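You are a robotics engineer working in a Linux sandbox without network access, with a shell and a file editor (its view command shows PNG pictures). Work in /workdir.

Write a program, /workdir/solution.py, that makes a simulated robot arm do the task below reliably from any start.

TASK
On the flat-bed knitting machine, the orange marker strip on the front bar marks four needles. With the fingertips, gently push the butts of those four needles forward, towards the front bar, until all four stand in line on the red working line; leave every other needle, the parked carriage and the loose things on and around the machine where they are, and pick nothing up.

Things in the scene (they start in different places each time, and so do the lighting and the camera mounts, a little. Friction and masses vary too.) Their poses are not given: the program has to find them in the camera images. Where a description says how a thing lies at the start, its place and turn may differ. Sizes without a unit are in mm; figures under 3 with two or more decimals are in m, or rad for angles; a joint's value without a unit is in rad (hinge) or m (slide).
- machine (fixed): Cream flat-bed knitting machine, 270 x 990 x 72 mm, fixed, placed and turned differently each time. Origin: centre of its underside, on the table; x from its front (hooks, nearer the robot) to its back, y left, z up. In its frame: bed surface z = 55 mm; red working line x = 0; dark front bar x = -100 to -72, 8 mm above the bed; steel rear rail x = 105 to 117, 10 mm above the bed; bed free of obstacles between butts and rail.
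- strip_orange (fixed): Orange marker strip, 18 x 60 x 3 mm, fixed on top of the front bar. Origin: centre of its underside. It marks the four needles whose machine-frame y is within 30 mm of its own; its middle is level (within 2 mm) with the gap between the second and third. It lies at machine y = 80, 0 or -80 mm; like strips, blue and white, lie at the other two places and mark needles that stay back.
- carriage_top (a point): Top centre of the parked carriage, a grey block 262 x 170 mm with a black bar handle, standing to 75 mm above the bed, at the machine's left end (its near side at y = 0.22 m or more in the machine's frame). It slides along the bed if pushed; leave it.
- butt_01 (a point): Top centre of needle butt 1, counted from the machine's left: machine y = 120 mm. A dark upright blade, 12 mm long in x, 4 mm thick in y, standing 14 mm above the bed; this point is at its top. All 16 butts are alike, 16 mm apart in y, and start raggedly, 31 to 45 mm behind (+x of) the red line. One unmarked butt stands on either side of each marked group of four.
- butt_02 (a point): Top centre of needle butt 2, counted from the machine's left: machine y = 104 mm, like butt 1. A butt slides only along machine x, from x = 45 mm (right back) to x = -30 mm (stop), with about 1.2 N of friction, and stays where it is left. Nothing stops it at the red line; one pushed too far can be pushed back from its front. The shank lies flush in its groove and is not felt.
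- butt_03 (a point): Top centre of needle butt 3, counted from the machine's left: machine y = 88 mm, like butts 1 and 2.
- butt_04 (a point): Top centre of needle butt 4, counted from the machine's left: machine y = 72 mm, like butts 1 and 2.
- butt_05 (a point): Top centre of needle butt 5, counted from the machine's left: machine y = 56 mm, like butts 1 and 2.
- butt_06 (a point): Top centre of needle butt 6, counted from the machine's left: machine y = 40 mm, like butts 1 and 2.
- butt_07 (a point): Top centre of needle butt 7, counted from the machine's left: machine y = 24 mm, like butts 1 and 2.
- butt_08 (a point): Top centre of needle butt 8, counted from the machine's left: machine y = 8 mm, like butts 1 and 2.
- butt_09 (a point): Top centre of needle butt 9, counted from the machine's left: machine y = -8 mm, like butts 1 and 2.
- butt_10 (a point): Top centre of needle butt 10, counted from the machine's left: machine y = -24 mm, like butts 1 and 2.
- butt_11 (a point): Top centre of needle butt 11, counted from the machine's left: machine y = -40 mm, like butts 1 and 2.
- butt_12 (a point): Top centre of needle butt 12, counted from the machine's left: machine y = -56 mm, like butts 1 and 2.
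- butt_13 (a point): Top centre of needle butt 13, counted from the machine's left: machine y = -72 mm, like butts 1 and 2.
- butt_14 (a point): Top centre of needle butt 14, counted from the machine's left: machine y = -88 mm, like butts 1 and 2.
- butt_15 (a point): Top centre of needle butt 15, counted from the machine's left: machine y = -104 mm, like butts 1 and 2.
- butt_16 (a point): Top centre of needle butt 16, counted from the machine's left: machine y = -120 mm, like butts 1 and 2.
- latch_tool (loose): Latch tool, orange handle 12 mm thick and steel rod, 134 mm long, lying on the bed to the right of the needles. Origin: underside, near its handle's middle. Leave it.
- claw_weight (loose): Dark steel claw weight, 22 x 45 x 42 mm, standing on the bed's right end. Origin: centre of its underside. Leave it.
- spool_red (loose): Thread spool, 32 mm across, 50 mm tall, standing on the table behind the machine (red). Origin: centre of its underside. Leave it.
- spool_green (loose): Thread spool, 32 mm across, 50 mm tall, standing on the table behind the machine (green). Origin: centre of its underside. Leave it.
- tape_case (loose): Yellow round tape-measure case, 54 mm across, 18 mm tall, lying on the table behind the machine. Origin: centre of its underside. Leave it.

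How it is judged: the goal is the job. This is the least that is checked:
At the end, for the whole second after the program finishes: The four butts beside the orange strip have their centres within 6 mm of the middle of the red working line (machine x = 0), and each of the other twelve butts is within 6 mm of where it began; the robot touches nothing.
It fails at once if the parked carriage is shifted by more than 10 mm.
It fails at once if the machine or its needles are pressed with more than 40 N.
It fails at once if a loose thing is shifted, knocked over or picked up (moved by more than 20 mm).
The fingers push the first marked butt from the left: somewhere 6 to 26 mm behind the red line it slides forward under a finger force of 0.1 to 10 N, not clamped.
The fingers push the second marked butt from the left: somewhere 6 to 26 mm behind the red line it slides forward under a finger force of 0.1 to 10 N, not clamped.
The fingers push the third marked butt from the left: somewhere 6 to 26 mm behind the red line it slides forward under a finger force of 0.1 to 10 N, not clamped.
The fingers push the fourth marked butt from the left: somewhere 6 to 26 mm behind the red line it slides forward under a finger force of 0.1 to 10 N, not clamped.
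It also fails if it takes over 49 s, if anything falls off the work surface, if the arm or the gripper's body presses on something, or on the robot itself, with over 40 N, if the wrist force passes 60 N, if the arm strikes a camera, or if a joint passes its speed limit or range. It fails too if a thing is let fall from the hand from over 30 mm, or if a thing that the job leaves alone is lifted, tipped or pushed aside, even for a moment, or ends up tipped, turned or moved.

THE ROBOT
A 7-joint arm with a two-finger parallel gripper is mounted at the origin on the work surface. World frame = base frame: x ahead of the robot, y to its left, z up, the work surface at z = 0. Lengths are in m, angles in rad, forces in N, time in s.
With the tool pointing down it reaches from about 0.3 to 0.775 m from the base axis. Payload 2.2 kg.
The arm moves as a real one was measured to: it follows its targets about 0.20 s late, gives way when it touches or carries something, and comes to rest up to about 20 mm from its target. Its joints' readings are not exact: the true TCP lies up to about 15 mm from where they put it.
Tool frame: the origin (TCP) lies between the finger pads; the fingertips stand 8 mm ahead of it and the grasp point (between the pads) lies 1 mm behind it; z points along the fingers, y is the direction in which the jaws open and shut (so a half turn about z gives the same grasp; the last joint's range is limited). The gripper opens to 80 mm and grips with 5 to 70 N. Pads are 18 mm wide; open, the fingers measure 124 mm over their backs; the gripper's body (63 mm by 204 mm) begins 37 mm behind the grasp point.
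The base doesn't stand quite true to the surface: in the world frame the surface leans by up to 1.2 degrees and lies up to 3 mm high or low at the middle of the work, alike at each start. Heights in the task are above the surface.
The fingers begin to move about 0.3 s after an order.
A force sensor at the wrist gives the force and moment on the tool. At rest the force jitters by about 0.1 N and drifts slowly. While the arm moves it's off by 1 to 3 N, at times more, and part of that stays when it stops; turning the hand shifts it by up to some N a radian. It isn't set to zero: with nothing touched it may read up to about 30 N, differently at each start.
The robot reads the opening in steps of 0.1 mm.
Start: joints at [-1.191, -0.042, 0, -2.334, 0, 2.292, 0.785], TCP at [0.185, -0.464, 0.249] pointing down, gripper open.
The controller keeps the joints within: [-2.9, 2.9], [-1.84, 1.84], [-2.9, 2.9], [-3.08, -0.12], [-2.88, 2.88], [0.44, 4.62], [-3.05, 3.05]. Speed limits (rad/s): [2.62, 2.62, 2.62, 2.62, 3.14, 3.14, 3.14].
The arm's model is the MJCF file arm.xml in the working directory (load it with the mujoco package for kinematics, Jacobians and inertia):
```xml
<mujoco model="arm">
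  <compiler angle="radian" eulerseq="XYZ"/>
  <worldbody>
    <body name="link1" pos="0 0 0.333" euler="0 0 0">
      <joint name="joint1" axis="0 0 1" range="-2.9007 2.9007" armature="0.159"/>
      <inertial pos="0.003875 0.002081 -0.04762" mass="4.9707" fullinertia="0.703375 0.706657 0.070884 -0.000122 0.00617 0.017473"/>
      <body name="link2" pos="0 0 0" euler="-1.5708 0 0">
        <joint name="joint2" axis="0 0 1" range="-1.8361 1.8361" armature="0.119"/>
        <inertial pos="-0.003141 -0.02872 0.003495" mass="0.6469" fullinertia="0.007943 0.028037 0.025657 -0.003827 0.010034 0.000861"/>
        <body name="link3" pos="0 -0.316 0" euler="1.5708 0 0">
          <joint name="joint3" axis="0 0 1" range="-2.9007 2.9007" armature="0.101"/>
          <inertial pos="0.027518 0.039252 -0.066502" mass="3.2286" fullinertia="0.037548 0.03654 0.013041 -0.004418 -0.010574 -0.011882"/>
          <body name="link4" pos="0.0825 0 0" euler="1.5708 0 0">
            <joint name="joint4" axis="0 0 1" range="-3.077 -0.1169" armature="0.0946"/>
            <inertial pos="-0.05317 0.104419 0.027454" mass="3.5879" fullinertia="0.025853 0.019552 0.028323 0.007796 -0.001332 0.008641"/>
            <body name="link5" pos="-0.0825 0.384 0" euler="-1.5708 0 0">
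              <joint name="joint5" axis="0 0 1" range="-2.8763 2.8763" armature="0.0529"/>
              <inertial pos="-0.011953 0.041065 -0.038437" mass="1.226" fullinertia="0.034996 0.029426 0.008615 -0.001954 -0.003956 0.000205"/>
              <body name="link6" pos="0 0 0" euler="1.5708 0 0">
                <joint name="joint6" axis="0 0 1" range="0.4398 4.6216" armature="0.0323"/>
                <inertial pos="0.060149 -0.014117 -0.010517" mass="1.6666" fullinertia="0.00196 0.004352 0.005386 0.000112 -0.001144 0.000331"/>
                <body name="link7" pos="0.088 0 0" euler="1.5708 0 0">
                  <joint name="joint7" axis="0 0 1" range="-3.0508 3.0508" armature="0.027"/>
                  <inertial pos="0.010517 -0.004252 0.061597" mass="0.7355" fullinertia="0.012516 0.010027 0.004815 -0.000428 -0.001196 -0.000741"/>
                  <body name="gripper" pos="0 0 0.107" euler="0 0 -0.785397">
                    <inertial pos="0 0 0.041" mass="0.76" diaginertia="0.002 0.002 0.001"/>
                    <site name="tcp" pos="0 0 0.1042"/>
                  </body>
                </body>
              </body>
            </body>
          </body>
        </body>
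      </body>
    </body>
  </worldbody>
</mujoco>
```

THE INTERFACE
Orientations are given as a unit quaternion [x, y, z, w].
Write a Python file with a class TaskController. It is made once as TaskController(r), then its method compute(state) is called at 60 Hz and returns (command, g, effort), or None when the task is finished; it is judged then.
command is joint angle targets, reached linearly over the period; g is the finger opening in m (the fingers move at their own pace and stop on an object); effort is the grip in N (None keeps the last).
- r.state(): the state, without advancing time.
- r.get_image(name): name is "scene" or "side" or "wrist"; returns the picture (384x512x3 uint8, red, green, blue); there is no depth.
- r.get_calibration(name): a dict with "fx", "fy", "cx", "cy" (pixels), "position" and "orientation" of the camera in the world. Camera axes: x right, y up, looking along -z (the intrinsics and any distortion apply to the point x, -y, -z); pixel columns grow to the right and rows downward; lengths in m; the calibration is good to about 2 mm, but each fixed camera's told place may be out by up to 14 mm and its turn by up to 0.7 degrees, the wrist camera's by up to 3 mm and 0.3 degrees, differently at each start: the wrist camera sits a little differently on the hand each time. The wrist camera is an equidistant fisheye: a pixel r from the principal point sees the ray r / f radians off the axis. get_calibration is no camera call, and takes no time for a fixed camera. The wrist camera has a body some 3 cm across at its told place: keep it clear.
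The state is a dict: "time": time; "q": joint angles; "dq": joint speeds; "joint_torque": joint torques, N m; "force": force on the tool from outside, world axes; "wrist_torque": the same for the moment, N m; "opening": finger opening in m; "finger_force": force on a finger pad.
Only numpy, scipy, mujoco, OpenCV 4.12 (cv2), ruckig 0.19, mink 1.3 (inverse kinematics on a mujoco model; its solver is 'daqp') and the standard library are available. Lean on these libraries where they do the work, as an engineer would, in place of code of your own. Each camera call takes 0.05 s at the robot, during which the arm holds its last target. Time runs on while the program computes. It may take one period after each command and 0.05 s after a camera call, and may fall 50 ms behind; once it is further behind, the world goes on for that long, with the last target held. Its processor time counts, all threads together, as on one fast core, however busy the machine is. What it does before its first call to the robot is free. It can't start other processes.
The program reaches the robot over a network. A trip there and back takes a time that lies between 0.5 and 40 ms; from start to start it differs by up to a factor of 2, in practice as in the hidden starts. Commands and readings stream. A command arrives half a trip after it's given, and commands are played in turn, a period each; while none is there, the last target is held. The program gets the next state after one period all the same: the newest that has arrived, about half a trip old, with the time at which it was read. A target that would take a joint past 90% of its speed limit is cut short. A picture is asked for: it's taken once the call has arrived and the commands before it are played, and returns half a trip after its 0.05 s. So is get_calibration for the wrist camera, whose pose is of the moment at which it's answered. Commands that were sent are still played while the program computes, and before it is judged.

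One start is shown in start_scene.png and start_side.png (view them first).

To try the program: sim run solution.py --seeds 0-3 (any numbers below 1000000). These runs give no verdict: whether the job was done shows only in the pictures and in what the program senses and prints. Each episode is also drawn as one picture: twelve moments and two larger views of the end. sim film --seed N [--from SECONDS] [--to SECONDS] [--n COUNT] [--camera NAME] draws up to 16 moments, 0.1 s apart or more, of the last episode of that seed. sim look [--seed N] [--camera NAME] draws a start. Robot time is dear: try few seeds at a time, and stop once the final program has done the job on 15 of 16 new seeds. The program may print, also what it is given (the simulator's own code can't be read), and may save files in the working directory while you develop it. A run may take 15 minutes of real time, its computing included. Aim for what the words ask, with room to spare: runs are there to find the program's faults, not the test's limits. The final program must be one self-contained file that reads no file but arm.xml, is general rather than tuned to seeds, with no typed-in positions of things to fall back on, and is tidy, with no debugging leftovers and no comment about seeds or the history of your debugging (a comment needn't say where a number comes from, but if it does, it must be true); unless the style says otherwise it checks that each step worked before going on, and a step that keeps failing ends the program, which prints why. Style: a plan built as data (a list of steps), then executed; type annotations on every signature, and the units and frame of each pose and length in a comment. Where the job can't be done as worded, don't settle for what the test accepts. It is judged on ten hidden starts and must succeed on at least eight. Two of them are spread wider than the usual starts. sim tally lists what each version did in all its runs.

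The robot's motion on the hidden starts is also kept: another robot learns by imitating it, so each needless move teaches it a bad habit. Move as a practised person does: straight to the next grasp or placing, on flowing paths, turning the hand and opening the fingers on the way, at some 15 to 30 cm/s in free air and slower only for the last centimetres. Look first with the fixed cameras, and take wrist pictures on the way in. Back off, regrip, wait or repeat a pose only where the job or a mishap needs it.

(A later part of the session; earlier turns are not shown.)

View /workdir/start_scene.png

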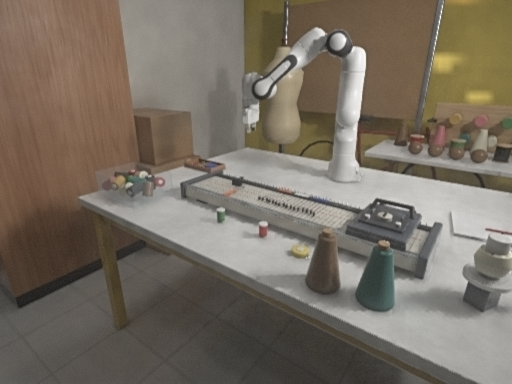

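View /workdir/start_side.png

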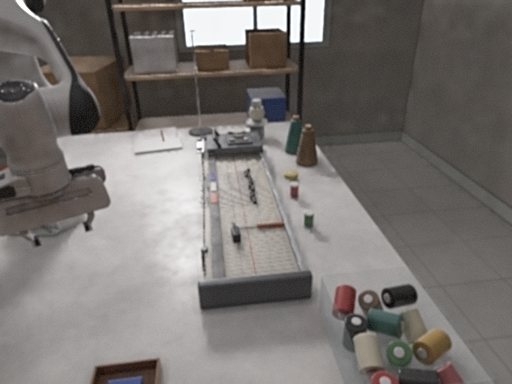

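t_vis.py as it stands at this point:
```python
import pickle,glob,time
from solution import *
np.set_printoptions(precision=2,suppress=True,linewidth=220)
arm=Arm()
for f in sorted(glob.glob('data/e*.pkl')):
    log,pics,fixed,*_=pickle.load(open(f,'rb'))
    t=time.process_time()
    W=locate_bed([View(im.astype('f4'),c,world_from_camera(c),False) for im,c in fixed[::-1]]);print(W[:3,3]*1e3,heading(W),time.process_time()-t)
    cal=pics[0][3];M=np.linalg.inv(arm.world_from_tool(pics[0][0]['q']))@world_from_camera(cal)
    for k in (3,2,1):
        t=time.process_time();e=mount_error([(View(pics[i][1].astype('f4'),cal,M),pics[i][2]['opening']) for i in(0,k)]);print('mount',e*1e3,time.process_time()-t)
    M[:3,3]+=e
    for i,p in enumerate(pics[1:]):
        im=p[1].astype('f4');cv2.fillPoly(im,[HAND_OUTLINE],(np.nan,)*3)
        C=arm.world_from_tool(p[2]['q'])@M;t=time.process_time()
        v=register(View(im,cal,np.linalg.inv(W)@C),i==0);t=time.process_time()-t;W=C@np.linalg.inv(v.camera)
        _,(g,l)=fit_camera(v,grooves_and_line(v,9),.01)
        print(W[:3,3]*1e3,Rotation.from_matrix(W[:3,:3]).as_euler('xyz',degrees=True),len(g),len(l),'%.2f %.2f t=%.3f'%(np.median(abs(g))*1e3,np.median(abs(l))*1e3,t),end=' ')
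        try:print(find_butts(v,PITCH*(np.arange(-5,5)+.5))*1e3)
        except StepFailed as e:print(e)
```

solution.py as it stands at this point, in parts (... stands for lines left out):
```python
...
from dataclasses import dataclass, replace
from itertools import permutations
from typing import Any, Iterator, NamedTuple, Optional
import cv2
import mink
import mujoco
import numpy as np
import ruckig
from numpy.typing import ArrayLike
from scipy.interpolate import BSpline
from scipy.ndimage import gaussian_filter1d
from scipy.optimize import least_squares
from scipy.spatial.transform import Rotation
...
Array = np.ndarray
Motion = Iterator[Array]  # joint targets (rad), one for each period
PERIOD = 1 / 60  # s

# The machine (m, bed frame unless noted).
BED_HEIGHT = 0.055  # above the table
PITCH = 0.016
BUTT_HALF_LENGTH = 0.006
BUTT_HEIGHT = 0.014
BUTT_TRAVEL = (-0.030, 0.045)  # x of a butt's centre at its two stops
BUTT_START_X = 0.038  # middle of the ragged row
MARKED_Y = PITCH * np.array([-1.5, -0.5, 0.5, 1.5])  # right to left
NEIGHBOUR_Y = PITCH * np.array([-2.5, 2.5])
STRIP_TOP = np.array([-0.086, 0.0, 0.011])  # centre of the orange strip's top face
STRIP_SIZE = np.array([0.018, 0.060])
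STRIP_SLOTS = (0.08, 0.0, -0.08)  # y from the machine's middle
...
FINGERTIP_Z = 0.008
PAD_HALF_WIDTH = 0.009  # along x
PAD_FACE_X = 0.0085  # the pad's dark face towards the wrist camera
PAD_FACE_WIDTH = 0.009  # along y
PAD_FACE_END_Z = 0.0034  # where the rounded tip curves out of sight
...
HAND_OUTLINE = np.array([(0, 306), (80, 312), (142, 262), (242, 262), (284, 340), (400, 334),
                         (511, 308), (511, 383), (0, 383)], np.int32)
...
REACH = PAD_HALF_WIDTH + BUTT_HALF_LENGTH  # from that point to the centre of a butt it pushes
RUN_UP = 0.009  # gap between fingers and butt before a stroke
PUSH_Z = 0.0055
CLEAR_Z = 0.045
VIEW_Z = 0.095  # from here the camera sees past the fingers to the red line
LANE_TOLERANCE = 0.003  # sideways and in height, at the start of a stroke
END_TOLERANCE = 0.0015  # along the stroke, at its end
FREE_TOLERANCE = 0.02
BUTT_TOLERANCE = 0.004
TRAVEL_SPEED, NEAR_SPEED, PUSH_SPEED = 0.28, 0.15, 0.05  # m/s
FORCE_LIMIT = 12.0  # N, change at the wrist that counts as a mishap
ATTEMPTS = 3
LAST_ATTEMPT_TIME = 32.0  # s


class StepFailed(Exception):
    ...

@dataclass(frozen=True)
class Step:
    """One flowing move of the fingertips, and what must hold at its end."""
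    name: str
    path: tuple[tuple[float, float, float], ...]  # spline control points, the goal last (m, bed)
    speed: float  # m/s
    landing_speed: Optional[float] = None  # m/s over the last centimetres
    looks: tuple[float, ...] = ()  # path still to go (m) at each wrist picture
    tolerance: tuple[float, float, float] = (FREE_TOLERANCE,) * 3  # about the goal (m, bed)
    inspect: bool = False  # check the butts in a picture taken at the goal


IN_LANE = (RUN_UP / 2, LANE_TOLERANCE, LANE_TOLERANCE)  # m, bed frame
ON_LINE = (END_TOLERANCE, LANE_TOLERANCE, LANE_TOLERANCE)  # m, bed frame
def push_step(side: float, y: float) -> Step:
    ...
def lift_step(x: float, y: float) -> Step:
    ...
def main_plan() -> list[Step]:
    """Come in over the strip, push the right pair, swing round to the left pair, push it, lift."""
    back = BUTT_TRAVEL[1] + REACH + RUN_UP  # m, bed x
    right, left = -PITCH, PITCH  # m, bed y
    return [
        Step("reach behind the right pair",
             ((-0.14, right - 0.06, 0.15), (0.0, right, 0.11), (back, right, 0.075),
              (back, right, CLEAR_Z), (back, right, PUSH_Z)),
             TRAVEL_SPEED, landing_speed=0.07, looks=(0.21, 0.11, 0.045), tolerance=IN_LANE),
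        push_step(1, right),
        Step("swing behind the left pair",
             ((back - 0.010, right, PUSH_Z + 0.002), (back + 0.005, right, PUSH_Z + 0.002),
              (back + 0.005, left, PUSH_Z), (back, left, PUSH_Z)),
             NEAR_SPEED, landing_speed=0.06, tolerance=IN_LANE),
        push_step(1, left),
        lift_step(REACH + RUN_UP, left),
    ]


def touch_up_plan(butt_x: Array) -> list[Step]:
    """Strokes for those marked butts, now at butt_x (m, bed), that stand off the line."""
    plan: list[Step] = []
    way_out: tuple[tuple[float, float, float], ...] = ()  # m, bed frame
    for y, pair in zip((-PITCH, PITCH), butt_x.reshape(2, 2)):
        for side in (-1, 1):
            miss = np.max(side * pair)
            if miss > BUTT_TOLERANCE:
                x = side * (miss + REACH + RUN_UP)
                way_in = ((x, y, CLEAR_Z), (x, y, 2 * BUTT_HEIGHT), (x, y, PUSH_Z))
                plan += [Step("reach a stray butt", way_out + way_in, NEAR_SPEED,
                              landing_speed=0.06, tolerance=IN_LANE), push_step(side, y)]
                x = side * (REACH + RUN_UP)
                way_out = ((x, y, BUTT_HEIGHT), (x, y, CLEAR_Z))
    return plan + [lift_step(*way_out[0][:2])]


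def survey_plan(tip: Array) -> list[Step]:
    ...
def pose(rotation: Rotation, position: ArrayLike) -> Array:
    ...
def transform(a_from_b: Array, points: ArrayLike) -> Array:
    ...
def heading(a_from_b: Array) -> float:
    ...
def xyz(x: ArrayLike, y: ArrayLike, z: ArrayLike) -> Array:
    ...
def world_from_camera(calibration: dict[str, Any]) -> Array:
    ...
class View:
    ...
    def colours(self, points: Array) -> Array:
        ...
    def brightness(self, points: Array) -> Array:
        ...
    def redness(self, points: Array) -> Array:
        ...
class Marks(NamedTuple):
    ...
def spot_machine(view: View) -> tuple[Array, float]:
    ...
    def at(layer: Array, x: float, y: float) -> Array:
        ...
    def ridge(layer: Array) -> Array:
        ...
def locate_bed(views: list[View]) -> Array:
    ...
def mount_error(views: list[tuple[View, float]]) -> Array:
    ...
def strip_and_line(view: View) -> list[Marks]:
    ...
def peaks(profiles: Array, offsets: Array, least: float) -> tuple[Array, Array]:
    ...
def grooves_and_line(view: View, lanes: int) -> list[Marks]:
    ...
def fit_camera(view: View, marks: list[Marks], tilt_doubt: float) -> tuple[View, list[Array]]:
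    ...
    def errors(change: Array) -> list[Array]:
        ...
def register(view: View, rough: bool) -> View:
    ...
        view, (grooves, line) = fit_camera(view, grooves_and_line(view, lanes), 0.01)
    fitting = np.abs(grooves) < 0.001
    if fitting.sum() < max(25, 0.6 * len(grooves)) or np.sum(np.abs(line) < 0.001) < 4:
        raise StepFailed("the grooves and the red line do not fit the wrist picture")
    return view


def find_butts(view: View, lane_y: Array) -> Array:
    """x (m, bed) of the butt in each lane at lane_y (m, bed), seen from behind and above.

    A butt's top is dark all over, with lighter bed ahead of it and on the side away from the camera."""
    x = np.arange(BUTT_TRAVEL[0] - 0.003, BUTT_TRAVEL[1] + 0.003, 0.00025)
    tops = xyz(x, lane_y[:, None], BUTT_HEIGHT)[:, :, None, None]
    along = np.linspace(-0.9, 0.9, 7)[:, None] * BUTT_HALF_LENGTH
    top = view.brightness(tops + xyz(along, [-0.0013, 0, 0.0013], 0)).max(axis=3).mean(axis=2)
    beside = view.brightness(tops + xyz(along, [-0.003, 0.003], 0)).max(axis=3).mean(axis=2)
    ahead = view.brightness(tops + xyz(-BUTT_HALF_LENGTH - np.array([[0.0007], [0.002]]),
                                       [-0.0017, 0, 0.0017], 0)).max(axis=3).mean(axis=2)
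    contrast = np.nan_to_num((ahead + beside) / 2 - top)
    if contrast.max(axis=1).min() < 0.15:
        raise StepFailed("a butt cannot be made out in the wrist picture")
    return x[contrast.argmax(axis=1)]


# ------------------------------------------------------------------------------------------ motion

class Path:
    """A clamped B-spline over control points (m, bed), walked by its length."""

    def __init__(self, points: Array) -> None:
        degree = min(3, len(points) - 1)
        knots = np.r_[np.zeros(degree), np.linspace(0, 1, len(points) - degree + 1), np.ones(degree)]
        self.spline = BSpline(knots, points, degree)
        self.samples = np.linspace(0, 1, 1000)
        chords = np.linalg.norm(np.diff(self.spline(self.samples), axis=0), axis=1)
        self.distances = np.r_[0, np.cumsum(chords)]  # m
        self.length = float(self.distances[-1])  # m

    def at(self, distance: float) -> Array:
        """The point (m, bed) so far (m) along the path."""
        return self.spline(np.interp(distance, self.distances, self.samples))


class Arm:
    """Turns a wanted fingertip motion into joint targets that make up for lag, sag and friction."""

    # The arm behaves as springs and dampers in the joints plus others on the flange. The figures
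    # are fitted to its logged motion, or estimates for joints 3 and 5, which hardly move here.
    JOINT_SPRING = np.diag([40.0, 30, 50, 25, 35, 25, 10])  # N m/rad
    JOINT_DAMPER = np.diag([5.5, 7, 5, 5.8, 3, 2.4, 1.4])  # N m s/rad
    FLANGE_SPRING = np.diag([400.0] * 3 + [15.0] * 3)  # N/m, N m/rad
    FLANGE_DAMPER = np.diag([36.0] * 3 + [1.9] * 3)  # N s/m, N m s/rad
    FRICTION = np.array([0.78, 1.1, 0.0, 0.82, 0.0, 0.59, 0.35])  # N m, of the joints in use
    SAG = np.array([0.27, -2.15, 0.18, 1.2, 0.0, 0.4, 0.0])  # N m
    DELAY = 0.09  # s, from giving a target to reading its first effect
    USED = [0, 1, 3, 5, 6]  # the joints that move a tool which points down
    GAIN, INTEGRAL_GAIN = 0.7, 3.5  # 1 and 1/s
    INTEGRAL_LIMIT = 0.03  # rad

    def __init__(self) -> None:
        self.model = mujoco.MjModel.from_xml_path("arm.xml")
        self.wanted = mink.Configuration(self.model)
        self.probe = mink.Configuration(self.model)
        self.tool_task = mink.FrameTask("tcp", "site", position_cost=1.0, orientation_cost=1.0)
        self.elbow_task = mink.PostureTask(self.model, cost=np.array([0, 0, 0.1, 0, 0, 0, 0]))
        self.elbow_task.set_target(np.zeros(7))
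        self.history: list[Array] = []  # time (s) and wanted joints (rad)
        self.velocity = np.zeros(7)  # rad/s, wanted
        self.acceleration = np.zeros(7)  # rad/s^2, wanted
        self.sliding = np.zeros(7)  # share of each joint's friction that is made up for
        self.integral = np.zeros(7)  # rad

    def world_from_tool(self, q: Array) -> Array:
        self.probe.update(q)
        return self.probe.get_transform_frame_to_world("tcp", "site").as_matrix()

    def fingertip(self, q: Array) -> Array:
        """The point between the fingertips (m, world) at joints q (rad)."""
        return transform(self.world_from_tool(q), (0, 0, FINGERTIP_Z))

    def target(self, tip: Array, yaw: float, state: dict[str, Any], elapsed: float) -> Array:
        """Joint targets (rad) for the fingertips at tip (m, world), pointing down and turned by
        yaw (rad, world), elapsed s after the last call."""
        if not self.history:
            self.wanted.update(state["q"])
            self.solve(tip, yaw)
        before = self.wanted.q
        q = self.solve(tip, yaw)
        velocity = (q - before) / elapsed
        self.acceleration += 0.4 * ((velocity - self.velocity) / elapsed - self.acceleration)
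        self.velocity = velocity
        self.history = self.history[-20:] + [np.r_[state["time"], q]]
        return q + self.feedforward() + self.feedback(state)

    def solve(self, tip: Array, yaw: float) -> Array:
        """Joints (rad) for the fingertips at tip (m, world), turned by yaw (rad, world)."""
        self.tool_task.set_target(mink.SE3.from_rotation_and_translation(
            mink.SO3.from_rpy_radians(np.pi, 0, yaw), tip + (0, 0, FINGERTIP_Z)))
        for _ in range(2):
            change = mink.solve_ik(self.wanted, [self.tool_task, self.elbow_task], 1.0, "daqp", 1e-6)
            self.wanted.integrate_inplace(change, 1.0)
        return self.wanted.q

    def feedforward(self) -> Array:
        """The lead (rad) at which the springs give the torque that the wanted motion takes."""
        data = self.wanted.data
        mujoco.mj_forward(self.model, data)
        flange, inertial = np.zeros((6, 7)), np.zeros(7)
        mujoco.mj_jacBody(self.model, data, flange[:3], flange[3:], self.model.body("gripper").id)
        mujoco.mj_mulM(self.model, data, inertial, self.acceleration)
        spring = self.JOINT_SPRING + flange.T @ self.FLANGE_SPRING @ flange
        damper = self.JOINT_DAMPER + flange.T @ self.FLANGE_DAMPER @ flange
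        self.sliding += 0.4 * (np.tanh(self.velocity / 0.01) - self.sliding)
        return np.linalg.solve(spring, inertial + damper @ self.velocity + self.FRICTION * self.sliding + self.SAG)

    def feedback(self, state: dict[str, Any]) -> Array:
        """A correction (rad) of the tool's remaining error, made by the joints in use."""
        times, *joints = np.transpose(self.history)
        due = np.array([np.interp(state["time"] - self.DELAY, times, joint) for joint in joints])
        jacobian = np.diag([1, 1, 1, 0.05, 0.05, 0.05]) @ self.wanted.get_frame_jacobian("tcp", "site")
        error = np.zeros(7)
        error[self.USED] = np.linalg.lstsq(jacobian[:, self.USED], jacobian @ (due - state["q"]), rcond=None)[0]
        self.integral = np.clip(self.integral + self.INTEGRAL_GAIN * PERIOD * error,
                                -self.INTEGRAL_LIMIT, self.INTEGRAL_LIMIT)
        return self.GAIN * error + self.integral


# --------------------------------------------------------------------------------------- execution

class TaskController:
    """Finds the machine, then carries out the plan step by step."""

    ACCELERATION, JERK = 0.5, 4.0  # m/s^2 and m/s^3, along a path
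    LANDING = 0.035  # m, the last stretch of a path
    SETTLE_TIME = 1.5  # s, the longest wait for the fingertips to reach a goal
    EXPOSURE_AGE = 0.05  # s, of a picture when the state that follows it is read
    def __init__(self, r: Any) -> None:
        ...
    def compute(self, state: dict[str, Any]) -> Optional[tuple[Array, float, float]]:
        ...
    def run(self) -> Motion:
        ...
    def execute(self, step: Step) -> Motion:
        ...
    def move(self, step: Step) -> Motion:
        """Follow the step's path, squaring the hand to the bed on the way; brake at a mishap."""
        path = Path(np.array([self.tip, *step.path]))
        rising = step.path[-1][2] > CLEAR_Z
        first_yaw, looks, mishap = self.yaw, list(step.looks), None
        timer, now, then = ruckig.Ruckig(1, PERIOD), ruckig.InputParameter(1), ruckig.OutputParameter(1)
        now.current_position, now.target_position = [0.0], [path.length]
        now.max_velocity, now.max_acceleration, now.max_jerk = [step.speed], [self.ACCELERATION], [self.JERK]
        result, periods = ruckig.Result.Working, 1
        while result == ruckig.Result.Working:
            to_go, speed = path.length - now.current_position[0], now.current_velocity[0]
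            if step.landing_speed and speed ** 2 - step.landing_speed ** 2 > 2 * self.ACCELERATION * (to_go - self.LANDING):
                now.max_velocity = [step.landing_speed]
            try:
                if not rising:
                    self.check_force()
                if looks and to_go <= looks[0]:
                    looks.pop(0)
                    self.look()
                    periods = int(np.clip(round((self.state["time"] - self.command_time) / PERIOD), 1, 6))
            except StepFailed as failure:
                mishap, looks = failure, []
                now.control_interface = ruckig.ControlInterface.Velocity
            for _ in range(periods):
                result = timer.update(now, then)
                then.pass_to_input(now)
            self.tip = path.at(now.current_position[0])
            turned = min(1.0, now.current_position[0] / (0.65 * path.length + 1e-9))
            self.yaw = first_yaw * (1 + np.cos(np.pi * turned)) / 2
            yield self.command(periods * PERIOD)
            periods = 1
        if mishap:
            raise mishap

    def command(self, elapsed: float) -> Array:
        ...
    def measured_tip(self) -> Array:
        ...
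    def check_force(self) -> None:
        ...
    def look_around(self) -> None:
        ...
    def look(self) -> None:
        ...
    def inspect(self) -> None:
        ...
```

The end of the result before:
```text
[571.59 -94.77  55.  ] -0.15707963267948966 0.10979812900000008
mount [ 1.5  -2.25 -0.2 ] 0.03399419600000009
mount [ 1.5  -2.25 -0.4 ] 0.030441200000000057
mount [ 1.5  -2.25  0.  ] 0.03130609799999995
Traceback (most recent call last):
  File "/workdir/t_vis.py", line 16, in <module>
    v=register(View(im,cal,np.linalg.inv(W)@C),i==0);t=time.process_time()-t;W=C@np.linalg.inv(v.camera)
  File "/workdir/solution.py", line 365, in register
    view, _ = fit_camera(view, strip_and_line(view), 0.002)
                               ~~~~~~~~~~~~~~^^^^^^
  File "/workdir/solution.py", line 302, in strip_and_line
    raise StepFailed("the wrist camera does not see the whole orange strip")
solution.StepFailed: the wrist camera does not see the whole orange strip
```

```bash
cd /workdir; sed -i "s/cv2.fillPoly(im,\[HAND_OUTLINE\],/cv2.fillPoly(im,[HAND_OUTLINE+(np.int32([0,30]) if i==0 else 0)],/" t_vis.py; python t_vis.py; wc solution.py
```

```text
[571.59 -94.77  55.  ] -0.15707963267948966 0.12147120399999989
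mount [ 1.5  -2.25 -0.2 ] 0.028709400000000107
mount [ 1.5  -2.25 -0.4 ] 0.027032195999999953
mount [ 1.5  -2.25  0.  ] 0.027104889000000076
[ 581.98 -114.19   58.95] [-1.48 -0.84 -7.81] 126 19 0.12 0.16 t=0.043 [41.5  34.25 33.25 43.75 36.5  39.25 32.5  40.   40.75 37.25]
[ 581.85 -113.74   58.65] [-1.36 -0.85 -7.73] 113 19 0.15 0.22 t=0.023 [41.5  34.25 33.75 44.25 36.5  42.25 33.25 40.25 33.5  37.5 ]
[ 582.52 -113.99   59.37] [-1.52 -0.59 -7.72] 74 12 0.09 0.09 t=0.019 [41.25 34.   33.75 44.   36.25 42.   44.25 43.5  42.5  41.  ]
[ 582.61 -112.44   58.98] [-1.33 -0.69 -7.64] 103 19 0.12 0.17 t=0.028 [41.25 34.   33.5  44.   36.5  41.75 32.5  40.   40.5  36.75]
[ 581.2  -113.95   58.47] [-1.5  -0.72 -7.73] 73 11 0.08 0.07 t=0.020 a butt cannot be made out in the wrist picture
[ 581.57 -112.56   58.34] [-1.28 -0.77 -7.66] 105 19 0.11 0.21 t=0.025 a butt cannot be made out in the wrist picture
[530.54   1.44  55.  ] 0.07853981633974483 0.08786473900000003
mount [ 1.3   0.75 -0.55] 0.03032615999999999
mount [ 1.5   0.95 -1.1 ] 0.02991168100000019
mount [ 1.3   0.75 -0.35] 0.02934893599999988
[530.44   4.4   57.25] [-1.46 -0.6   4.97] 125 19 0.06 0.04 t=0.028 [41.25 41.5  31.25 42.   37.75 40.   33.5  36.25 32.75 38.5 ]
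[530.36   5.05  57.05] [-1.43 -0.54  5.05] 104 19 0.05 0.03 t=0.013 [41.5  41.25 31.   42.25 37.5  40.25 34.25 36.25 33.   39.25]
[530.98   4.82  57.45] [-1.45 -0.37  5.06] 73 10 0.06 0.03 t=0.017 a butt cannot be made out in the wrist picture
[530.82   6.55  57.22] [-1.3  -0.46  5.12] 101 16 0.08 0.04 t=0.015 [41.5  41.5  31.   42.25 37.25 40.25 34.25 36.25 33.   38.75]
[529.95   4.67  56.79] [-1.49 -0.44  5.08] 72 10 0.05 0.05 t=0.017 a butt cannot be made out in the wrist picture
[529.92   6.19  56.73] [-1.32 -0.44  5.12] 99 14 0.06 0.03 t=0.019 [41.25 41.5  31.   42.25 37.5  40.25 34.   36.25 32.75 30.  ]
  665  4129 34022 solution.py
```

```bash
cd /workdir; python - <<'E'
s=open('solution.py').read()
a=s.index('def find_butts');b=s.index('# ------------------------------------------------------------------------------------------ motion')
s=s[:a]+'''def find_butts(view: View, lane_y: Array) -> Array:
    """x (m, bed) of the butt in each lane at lane_y (m, bed), seen from behind and above.

    Slides a butt's outline along the lane to where it is darker inside than outside all round,
    which tells the butt from its shadow."""
    eye = view.camera[:3, 3]
    x = np.arange(BUTT_TRAVEL[0] - 0.003, BUTT_TRAVEL[1] + 0.003, 0.00025)
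    found = []
    for y in lane_y:
        near = np.copysign(BUTT_HALF_THICKNESS, eye[1] - y)
        corners = xyz(x[:, None] + BUTT_HALF_LENGTH * np.array([-1, -1, 1, 1, 1, -1]),
                      y + near * np.array([1, -1, -1, -1, 1, 1]), BUTT_HEIGHT * np.array([1, 1, 1, 0, 0, 0]))
        corners = eye + (corners - eye) * eye[2] / (eye[2] - corners[..., 2:])  # as seen against the bed
        edges = np.roll(corners, -1, axis=1) - corners
        outward = np.cross(edges, (0, 0, near))[:, :, None]
        outward *= 0.0008 / np.linalg.norm(outward, axis=-1, keepdims=True)
        outline = corners[:, :, None] + edges[:, :, None] * np.linspace(0.1, 0.9, 7)[:, None]
        rise = view.brightness(outline + outward) - view.brightness(outline - outward)
        contrast = np.tanh(np.nan_to_num(rise) / 0.25).mean(axis=2) @ np.array([2, 2, 2, 1, 2, 2]) / 11
        if contrast.max() < 0.35:
            raise StepFailed("a butt cannot be made out in the wrist picture")
        found.append(x[contrast.argmax()])
    return np.array(found)


'''+s[b:]
s=s.replace("BUTT_HEIGHT = 0.014","BUTT_HALF_THICKNESS = 0.002\nBUTT_HEIGHT = 0.014")
open('solution.py','w').write(s)
E
sed 's/        if contrast.max() < 0.35/        print("%.2f\/%.2f"%(contrast.max(),contrast[abs(x-x[contrast.argmax()])>.004].max()),end=" ")\n        if 0/' solution.py > dbg.py; sed 's/from solution/from dbg/' t_vis.py | python - | cut -c45-
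```

```bash
cd /workdir; cat > t_srv.py <<'E'
import sys,time
from solution import *
import solution as S
np.set_printoptions(precision=1,suppress=True,linewidth=220)
def sim(fs=1,delay=.085,verbose=False):
    m=mujoco.MjModel.from_xml_path('arm.xml');m.opt.gravity[:]=0;m.opt.timestep=1/960;m.opt.noslip_iterations=5
    m.dof_frictionloss[:]=np.array([.78,1.1,.63,.82,.6,.59,.35])*fs;d=mujoco.MjData(m);d.qpos[:]=[-1.191,-.036,0,-2.337,0,2.292,.785]
    c=TaskController(None);cm=[(-1,d.qpos.copy())]
    def st():return dict(time=d.time,q=d.qpos.copy(),force=np.zeros(3))
    def adv():
        for _ in range(16):
            T=[x[0] for x in cm[-12:]];C=np.array([x[1] for x in cm[-12:]]);u=np.array([np.interp(d.time-delay,T,C[:,j]) for j in range(7)])
            mujoco.mj_step1(m,d);J=np.zeros((6,7));mujoco.mj_jacBody(m,d,J[:3],J[3:],8)
            d.qfrc_applied[:]=(Arm.JOINT_SPRING+J.T@Arm.FLANGE_SPRING@J)@(u-d.qpos)-(Arm.JOINT_DAMPER+J.T@Arm.FLANGE_DAMPER@J)@d.qvel-Arm.SAG*1.08
            mujoco.mj_step2(m,d)
    def la():
        c.world_from_bed=pose(Rotation.from_euler('z',.07),(.55,.05,.055));c.eased_beds=[c.world_from_bed]*3;c.tip=c.measured_tip();c.yaw=-1.19-.07
    def look():
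        cm.append((d.time+3/60,cm[-1][1]))
        for _ in range(4):adv()
        c.state=st()
        if verbose:print('look',c.measured_tip()*1e3)
    c.look_around=la;c.look=look;c.inspect=lambda:None
    i=0;P=[]
    while (u:=c.compute(st())) is not None:
        cm.append((d.time,u[0]));adv();P.append(c.measured_tip()*1e3)
        if verbose and i%6==0 and i:print('%.2f'%d.time,c.tip*1e3,P[-1],'v %.0f'%(np.linalg.norm(P[-1]-P[-2])*60))
        i+=1
    P=np.array(P);L=P[(P[:,2]<14)&(P[:,0]<58)]
    print(fs,delay,'T %.1f'%d.time,'minx %.1f minz %.1f dy %.1f'%(L[:,0].min(),P[:,2].min(),abs(abs(L[:,1])-16).max()))
sim(verbose=True)
for fs in(.8,1.2):
    for dl in(.06,.12):sim(fs,dl)
E
python t_srv.py
```

```text
0.10764079100000012
73
5
24
] 126 19 0.12 0.16 t=0.035 0.83/0.28 0.79/0.28 0.84/0.43 0.61/0.46 0.92/0.57 0.79/0.45 0.81/0.49 0.83/0.34 0.79/0.29 0.81/0.45 [42.25 33.75 33.25 43.5  36.   41.75 32.75 40.   40.5  37.  ]
] 113 19 0.15 0.22 t=0.021 0.93/0.27 0.83/0.26 0.86/0.33 0.54/0.38 0.92/0.62 0.70/0.34 0.80/0.58 0.63/0.39 0.54/0.29 0.72/0.38 [41.25 33.75 33.   43.5  36.25 42.   33.25 40.25 40.75 37.25]
] 74 12 0.09 0.09 t=0.014 0.89/0.27 0.90/0.25 0.91/0.35 0.73/0.38 0.94/0.57 0.94/0.69 0.66/0.39 0.52/0.42 0.62/0.34 0.65/0.40 [41.   33.5  33.   43.25 36.   41.75 44.5  38.5  41.   36.75]
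] 103 19 0.12 0.17 t=0.017 0.87/0.33 0.92/0.28 0.88/0.30 0.85/0.36 0.92/0.61 0.92/0.68 0.75/0.47 0.57/0.39 0.48/0.36 0.80/0.37 [41.   33.75 33.25 43.75 35.75 41.5  33.   40.   40.75 37.  ]
] 73 11 0.08 0.07 t=0.016 0.86/0.31 0.83/0.49 0.92/0.57 0.95/0.62 0.64/0.38 0.53/0.31 0.53/0.39 0.49/0.31 0.69/0.30 0.79/0.38 [41.75 33.75 33.25 44.   47.75 42.75 45.5  39.5  40.5  37.  ]
] 105 19 0.11 0.21 t=0.017 0.92/0.26 0.78/0.33 0.86/0.56 0.86/0.72 0.80/0.41 0.74/0.32 0.90/0.42 0.56/0.34 0.43/0.31 0.30/0.25 [41.5  33.5  33.   43.75 36.5  42.5  33.   40.   40.75 37.  ]
.08208437199999974
04
7
04
25 19 0.06 0.04 t=0.036 0.75/0.52 0.77/0.57 0.85/0.67 0.85/0.68 0.77/0.49 0.76/0.46 0.70/0.41 0.81/0.48 0.84/0.41 0.93/0.41 [40.75 41.   31.25 41.25 37.   39.75 33.   36.   32.5  38.75]
04 19 0.05 0.03 t=0.016 0.77/0.41 0.86/0.59 0.95/0.72 0.86/0.72 0.83/0.40 0.86/0.40 0.79/0.36 0.87/0.40 0.89/0.33 0.93/0.33 [41.25 41.25 31.   41.75 37.25 40.5  33.75 36.25 33.   39.  ]
3 10 0.06 0.03 t=0.012 0.84/0.38 0.81/0.42 0.94/0.59 0.98/0.70 0.69/0.64 0.42/0.39 0.24/0.22 0.32/0.28 0.28/0.25 0.95/0.38 [41.   41.25 30.75 42.   37.25 40.   47.   35.5  32.5  38.75]
01 16 0.08 0.04 t=0.014 0.80/0.38 0.74/0.39 0.87/0.53 0.89/0.73 0.94/0.62 0.81/0.44 0.81/0.41 0.83/0.38 0.91/0.35 0.91/0.40 [41.5  41.25 30.75 42.25 37.25 40.25 33.75 36.   32.75 39.  ]
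2 10 0.05 0.05 t=0.019 0.92/0.54 0.98/0.68 0.69/0.63 0.34/0.26 0.20/0.16 0.29/0.27 0.18/0.16 0.49/0.33 0.93/0.39 0.70/0.18 [41.25 41.25 43.75 42.5  44.5  40.5  43.25 36.   33.   38.5 ]
9 14 0.06 0.03 t=0.020 0.79/0.48 0.94/0.70 0.97/0.69 0.84/0.43 0.78/0.39 0.87/0.39 0.91/0.35 0.93/0.35 0.80/0.26 0.54/0.35 [41.25 41.25 30.75 41.75 37.25 40.5  33.75 36.25 32.75 38.5 ]
```

```text
0.12 [-399.7 -485.   182. ] [-400.2 -486.   182.1] v 2
0.22 [-396.9 -480.6  181.7] [-399.8 -486.1  182. ] v 14
0.32 [-391.4 -472.   181. ] [-397.  -481.6  180.9] v 86
0.42 [-383.3 -459.3  180. ] [-390.8 -470.8  179.7] v 150
0.52 [-372.4 -442.3  178.6] [-381.5 -456.1  179.3] v 189
0.62 [-358.8 -421.3  176.9] [-370.  -438.6  179. ] v 224
0.72 [-343.6 -398.1  174.9] [-356.3 -417.9  177.8] v 265
0.82 [-328.2 -374.8  172.9] [-341.1 -394.7  175.4] v 281
0.92 [-312.8 -351.5  170.8] [-325.9 -371.7  172.7] v 275
1.02 [-297.1 -328.4  168.7] [-310.8 -349.1  170.1] v 272
1.12 [-281.4 -305.3  166.5] [-295.3 -326.5  167.9] v 276
1.22 [-265.5 -282.4  164.2] [-279.5 -303.6  165.9] v 282
1.32 [-249.4 -259.6  161.9] [-263.4 -280.4  163.9] v 283
1.42 [-233.  -237.   159.4] [-247.3 -257.4  161.7] v 280
1.52 [-216.5 -214.6  156.8] [-231.4 -234.7  159.5] v 277
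1.62 [-199.7 -192.3  154.1] [-215.3 -212.4  156.8] v 277
1.72 [-182.6 -170.4  151.3] [-198.5 -190.4  153.7] v 279
1.82 [-165.1 -148.7  148.3] [-180.7 -168.9  150.8] v 282
1.92 [-147.1 -127.5  145. ] [-162.6 -147.5  147.8] v 281
2.02 [-128.5 -106.9  141.4] [-144.5 -126.4  144.5] v 280
2.12 [-109.1  -87.1  137.4] [-126.  -105.6  140.9] v 280
2.22 [-88.7 -68.4 132.8] [-106.8  -85.7  137.1] v 279
2.32 [-66.9 -51.8 127.4] [-86.5 -67.1 132.9] v 279
look [-64.5 -50.7 127.7]
2.48 [-26.6 -32.  115.2] [-49.7 -41.9 123.2] v 249
2.58 [ -1.2 -24.4 106.2] [-26.5 -33.  115.6] v 283
2.68 [ 24.1 -18.8  95.7] [  1.2 -26.  107.1] v 305
look [ 28.5 -19.   95.9]
2.85 [ 59.8 -16.   70.4] [ 44.3 -15.4  86.6] v 262
2.95 [ 67.3 -16.   50.8] [ 61.8 -13.8  69.3] v 244
look [ 68.1 -14.4  47.4]
3.12 [ 68.9 -16.   26.8] [ 67.5 -14.8  34.9] v 166
3.22 [ 69. -16.  19.] [ 66.9 -15.   23.5] v 79
3.32 [ 69.  -16.   14.6] [ 68.  -15.1  18.9] v 31
3.42 [ 69.  -16.   10.2] [ 69.2 -15.1  16.9] v 25
3.52 [ 69.  -16.    6.3] [ 69.3 -15.2  12.3] v 63
3.62 [ 69.  -16.    5.5] [ 68.6 -15.5   5.6] v 61
3.72 [ 68.6 -16.    5.5] [ 67.8 -15.7   2.6] v 9
3.82 [ 65.4 -16.    5.5] [ 67.9 -15.8   2.8] v 10
3.92 [ 60.4 -16.    5.5] [ 66.  -15.8   4.6] v 43
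4.02 [ 55.4 -16.    5.5] [ 60.9 -15.8   6.5] v 59
4.12 [ 50.4 -16.    5.5] [ 55.  -15.8   7.2] v 59
4.22 [ 45.4 -16.    5.5] [ 49.4 -15.8   6.5] v 55
4.32 [ 40.4 -16.    5.5] [ 44.3 -15.8   5.4] v 50
4.42 [ 35.4 -16.    5.5] [ 39.6 -15.8   4.6] v 46
look [ 35.1 -15.8   4.6]
4.58 [ 27.1 -16.    5.5] [ 32.1 -15.8   5. ] v 42
4.68 [ 22.1 -16.    5.5] [ 27.6 -15.8   5.7] v 51
4.78 [ 17.3 -16.    5.5] [ 22.  -15.8   5.7] v 59
4.88 [ 15.1 -16.    5.5] [ 16.4 -15.8   5.5] v 50
4.98 [ 15.  -16.    5.5] [ 13.9 -15.8   5.4] v 4
5.08 [ 16.6 -16.    5.6] [ 13.9 -15.9   5.4] v 0
5.18 [ 22.6 -16.    5.8] [ 15.8 -15.9   5.9] v 40
5.28 [ 33.6 -16.    6.3] [ 23.3 -16.    6.6] v 99
5.38 [ 48.1 -15.7   6.9] [ 36.  -16.1   7.1] v 145
5.48 [ 62.1 -14.2   7.3] [ 51.5 -16.3   6.9] v 156
5.58 [70.1 -8.4  7. ] [ 65.5 -15.8   6.3] v 122
5.68 [71.8 -3.3  6.7] [ 72.3 -10.6   5.4] v 81
5.78 [72.4 -0.3  6.5] [72.2 -3.5  5.1] v 59
5.88 [72.9  4.1  6.2] [72.2  0.7  5.2] v 33
5.98 [72.6 10.1  5.9] [72.6  4.5  5.5] v 47
6.08 [70.8 15.1  5.6] [72.6  9.9  5.7] v 58
6.18 [69.1 16.   5.5] [70.9 15.2  5.6] v 51
6.28 [68.9 16.   5.5] [68.2 16.3  6.1] v 18
6.38 [66.8 16.   5.5] [68.  16.3  6.4] v 0
6.48 [62.1 16.   5.5] [66.5 16.2  6.2] v 33
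6.58 [57.1 16.   5.5] [61.3 16.   5.8] v 59
6.68 [52.1 16.   5.5] [55.7 15.7  5.6] v 53
6.78 [47.1 16.   5.5] [50.8 15.5  5.8] v 46
6.88 [42.1 16.   5.5] [46.3 15.3  6. ] v 45
6.98 [37.1 16.   5.5] [41.6 15.1  6. ] v 48
look [34.9 14.8  5.6]
7.15 [28.8 16.   5.5] [33.3 14.7  5.5] v 50
7.25 [23.8 16.   5.5] [28.8 14.6  5.4] v 47
7.35 [18.8 16.   5.5] [23.6 14.8  5.3] v 54
7.45 [15.4 16.   5.5] [18.2 15.3  5.4] v 54
7.55 [15.  16.   5.5] [14.4 15.7  5.6] v 20
7.65 [15.5 16.   6. ] [14.2 15.8  5.7] v 0
7.75 [17.9 16.   9.6] [14.7 15.8  6.1] v 18
7.85 [20.3 16.  18.6] [17.9 16.   9.5] v 70
7.95 [20.7 16.  32.3] [21.6 16.2 19.1] v 126
8.05 [18.8 16.  47.2] [22.5 16.3 34.4] v 168
8.15 [15.7 16.  61.8] [20.  16.2 50.9] v 162
8.25 [11.6 16.  75.9] [15.2 16.  65.3] v 146
8.35 [ 8.  16.  86.9] [10.  15.8 78.1] v 129
8.45 [ 5.7 16.  93.1] [ 6.4 15.6 88. ] v 84
8.55 [ 5.  16.  94.9] [ 5.1 15.6 93.1] v 32
1 0.085 T 8.6 minx 13.9 minz 2.5 dy 1.4
0.8 0.06 T 8.6 minx 15.3 minz 3.6 dy 1.2
0.8 0.12 T 9.3 minx 11.8 minz 1.9 dy 1.0
1.2 0.06 T 8.6 minx 15.4 minz 3.5 dy 1.3
1.2 0.12 T 10.1 minx 11.7 minz 0.4 dy 1.6
```

```bash
cd /workdir; python - <<'E'
s=open('solution.py').read()
def R(a,b):
    global s
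    assert a in s,a
    s=s.replace(a,b)
R("    landing_speed: Optional[float] = None  # m/s over the last centimetres\n","    slower: tuple[tuple[float, float], ...] = ()  # path still to go (m), speed from there on (m/s)\n")
R("TRAVEL_SPEED, landing_speed=0.07, looks=(0.21, 0.11, 0.045), tolerance=IN_LANE),","TRAVEL_SPEED, slower=((0.13, NEAR_SPEED), (0.018, LANDING_SPEED)),\n             looks=(0.21, 0.06), tolerance=IN_LANE),")
R("NEAR_SPEED, landing_speed=0.06, tolerance","NEAR_SPEED, slower=((0.035, LANDING_SPEED),), tolerance")
R("landing_speed=0.06, tolerance=IN_LANE), push_step(side, y)]","slower=((0.018, LANDING_SPEED),), tolerance=IN_LANE),\n                         push_step(side, y)]")
R("TRAVEL_SPEED, NEAR_SPEED, PUSH_SPEED = 0.28, 0.15, 0.05","TRAVEL_SPEED, NEAR_SPEED, LANDING_SPEED, PUSH_SPEED = 0.27, 0.15, 0.06, 0.045")
R('''    LANDING = 0.035  # m, the last stretch of a path
''','')
R('''        now.current_position, now.target_position = [0.0], [path.length]
        now.max_velocity, now.max_acceleration, now.max_jerk = [step.speed], [self.ACCELERATION], [self.JERK]
''','''        now.current_position = [0.0]
        now.max_velocity, now.max_acceleration, now.max_jerk = [step.speed], [self.ACCELERATION], [self.JERK]
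        gates = [*step.slower, (0.0, 0.0)]
''')
a=s.index("            to_go, speed = path");b=s.index("            try:\n                if not rising")
s=s[:a]+"            to_go = path.length - now.current_position[0]\n"+s[b:]
R('''                mishap, looks = failure, []
''','''                mishap, looks, gates = failure, [], gates[-1:]
''')
R('''                result = timer.update(now, then)
                then.pass_to_input(now)
''','''                now.target_position, now.target_velocity = [path.length - gates[0][0]], [gates[0][1]]
                result = timer.update(now, then)
                then.pass_to_input(now)
                if result == ruckig.Result.Finished and len(gates) > 1:
                    now.max_velocity, result = [gates.pop(0)[1]], ruckig.Result.Working
''')
open('solution.py','w').write(s)
t=open('t_srv.py').read()
open('t_srv.py','w').write(t[:t.index('sim(verbose=True)')])
E
for g in "0.7,3.5" "0.4,2.5" "0.7,2" "1.0,2" ; do python -c "
from t_srv import *
Arm.GAIN,Arm.INTEGRAL_GAIN=$g
print('$g');sim()
for fs in(.8,1.2):
    for dl in(.07,.11):sim(fs,dl)" > o_$g.txt & done; wait; cat o_*; rm o_*
```

```text
0.4,2.5
1 0.085 T 9.3 minx 14.3 minz 4.8 dy 1.5
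0.8 0.07 T 9.3 minx 14.9 minz 5.4 dy 1.3
0.8 0.11 T 9.3 minx 13.1 minz 3.8 dy 1.3
1.2 0.07 T 9.3 minx 15.0 minz 4.5 dy 1.3
1.2 0.11 T 9.3 minx 13.2 minz 3.6 dy 1.4
0.7,2
1 0.085 T 9.3 minx 14.2 minz 4.3 dy 1.2
0.8 0.07 T 9.3 minx 14.6 minz 5.1 dy 1.2
0.8 0.11 T 9.6 minx 12.9 minz 3.4 dy 1.2
1.2 0.07 T 9.3 minx 15.0 minz 4.7 dy 1.3
1.2 0.11 T 9.3 minx 13.4 minz 3.6 dy 1.6
0.7,3.5
1 0.085 T 9.3 minx 14.2 minz 4.4 dy 1.1
0.8 0.07 T 9.3 minx 14.9 minz 4.8 dy 1.0
0.8 0.11 T 9.5 minx 12.9 minz 4.4 dy 1.1
1.2 0.07 T 9.3 minx 14.9 minz 4.6 dy 1.1
1.2 0.11 T 9.3 minx 13.1 minz 3.6 dy 1.6
1.0,2
1 0.085 T 9.3 minx 14.3 minz 3.6 dy 1.0
0.8 0.07 T 9.3 minx 14.8 minz 4.8 dy 1.3
0.8 0.11 T 9.5 minx 12.9 minz 2.2 dy 1.1
1.2 0.07 T 9.3 minx 15.1 minz 4.8 dy 1.0
1.2 0.11 T 9.3 minx 13.5 minz 2.2 dy 1.3
```

```bash
cd /workdir; sed -i 's/GAIN, INTEGRAL_GAIN = 0.7, 3.5/GAIN, INTEGRAL_GAIN = 0.6, 3.0/' solution.py
cat > wrap.txt <<'E'

import pickle
_Base=TaskController
class _R:
    def __init__(s,r): s.r=r; s.pics=[]; s.cal={}
    def state(s): return s.r.state()
    def get_calibration(s,n): s.cal[n]=s.r.get_calibration(n); return s.cal[n]
    def get_image(s,n): im=s.r.get_image(n); s.pics.append((n,im)); return im
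class TaskController(_Base):
    def __init__(s,r): super().__init__(_R(r)); s.log=[]; s.looks=[]
    def look(s):
        b=s.state
        try: super().look()
        finally:
            s.looks.append((b,s.state,s.world_from_bed,s.view and s.view.camera))
            print('look %.2f %.3f'%(b['time'],s.state['time']-b['time']),(s.measured_tip()*1e3).round(1),(s.world_from_bed[:3,3]*1e3).round(1),Rotation.from_matrix(s.world_from_bed[:3,:3]).as_euler('xyz',degrees=True).round(2))
    def look_around(s):
        super().look_around(); s.m0=s.tool_from_camera.copy(); print('coarse',(s.world_from_bed[:3,3]*1e3).round(1),np.degrees(heading(s.world_from_bed)).round(1))
    def compute(s,st):
        o=super().compute(st)
        if o is None:
            n=int(s.robot.cal['scene']['position'][0]*1e6)
            P=np.array([l[3] for l in s.log])*1e3;L=P[(P[:,2]<14)&(P[:,0]<58)]
            if len(L): print('id',n,'mount',((s.tool_from_camera-s.m0)[:3,3]*1e3).round(1),'minx %.1f minz %.1f dy %.1f'%(L[:,0].min(),P[:,2].min(),abs(abs(L[:,1])-16).max()))
            pickle.dump((s.log,s.looks,s.robot.pics,s.robot.cal,s.tool_from_camera),open(f'data/r{n}.pkl','wb'))
        else: s.log.append((s.state,o[0],s.tip,s.measured_tip()))
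        return o
E
cat solution.py wrap.txt > dev.py; sim run dev.py --seeds 0
```

```text
seed 0: ran (9.43 s, 0.05 s of it while the program computed)
  peaks (forces smoothed over 0.04 s; joint_speed as a share of its limit): {'wrist_N': 3.36, 'joint_speed': 0.27}
  printed:
    coarse [571.6 -94.8  55. ] -9.0
    look 2.23 0.058 [-77.7 -36.  125.6] [ 580.5 -112.5   57.6] [-1.07 -0.65 -7.85]
    Step 'reach behind the right pair' failed: a butt cannot be made out in the wrist picture.
    look 3.76 0.058 [-32.5   1.4 120.4] [ 581.6 -113.5   58.7] [-1.37 -0.9  -7.73]
    Step 'rise and inspect' failed: the marked butts stand [44.3 36.8 42.3 33. ] mm from the line.
    look 6.38 0.058 [ 37.7 -14.6   5. ] [ 581.6 -113.5   58.7] [-1.37 -0.9  -7.73]
    Step 'push a pair to the line' failed: the grooves and the red line do not fit the wrist picture.
    look 8.07 0.058 [-31.4  -0.3 121.4] [ 581.4 -113.6   58.6] [-1.38 -0.92 -7.75]
    Step 'rise and inspect' failed: the marked butts stand [15.5 15.3 42.  32.8] mm from the line.
    Giving up: the job is not done.
    id 1516380 mount [ 1.5 -2.2 -0.2] minx 29.4 minz 4.5 dy 1.5
seed 0 drawn, picture: /workdir/pics/film_7_0.png
1 run
```

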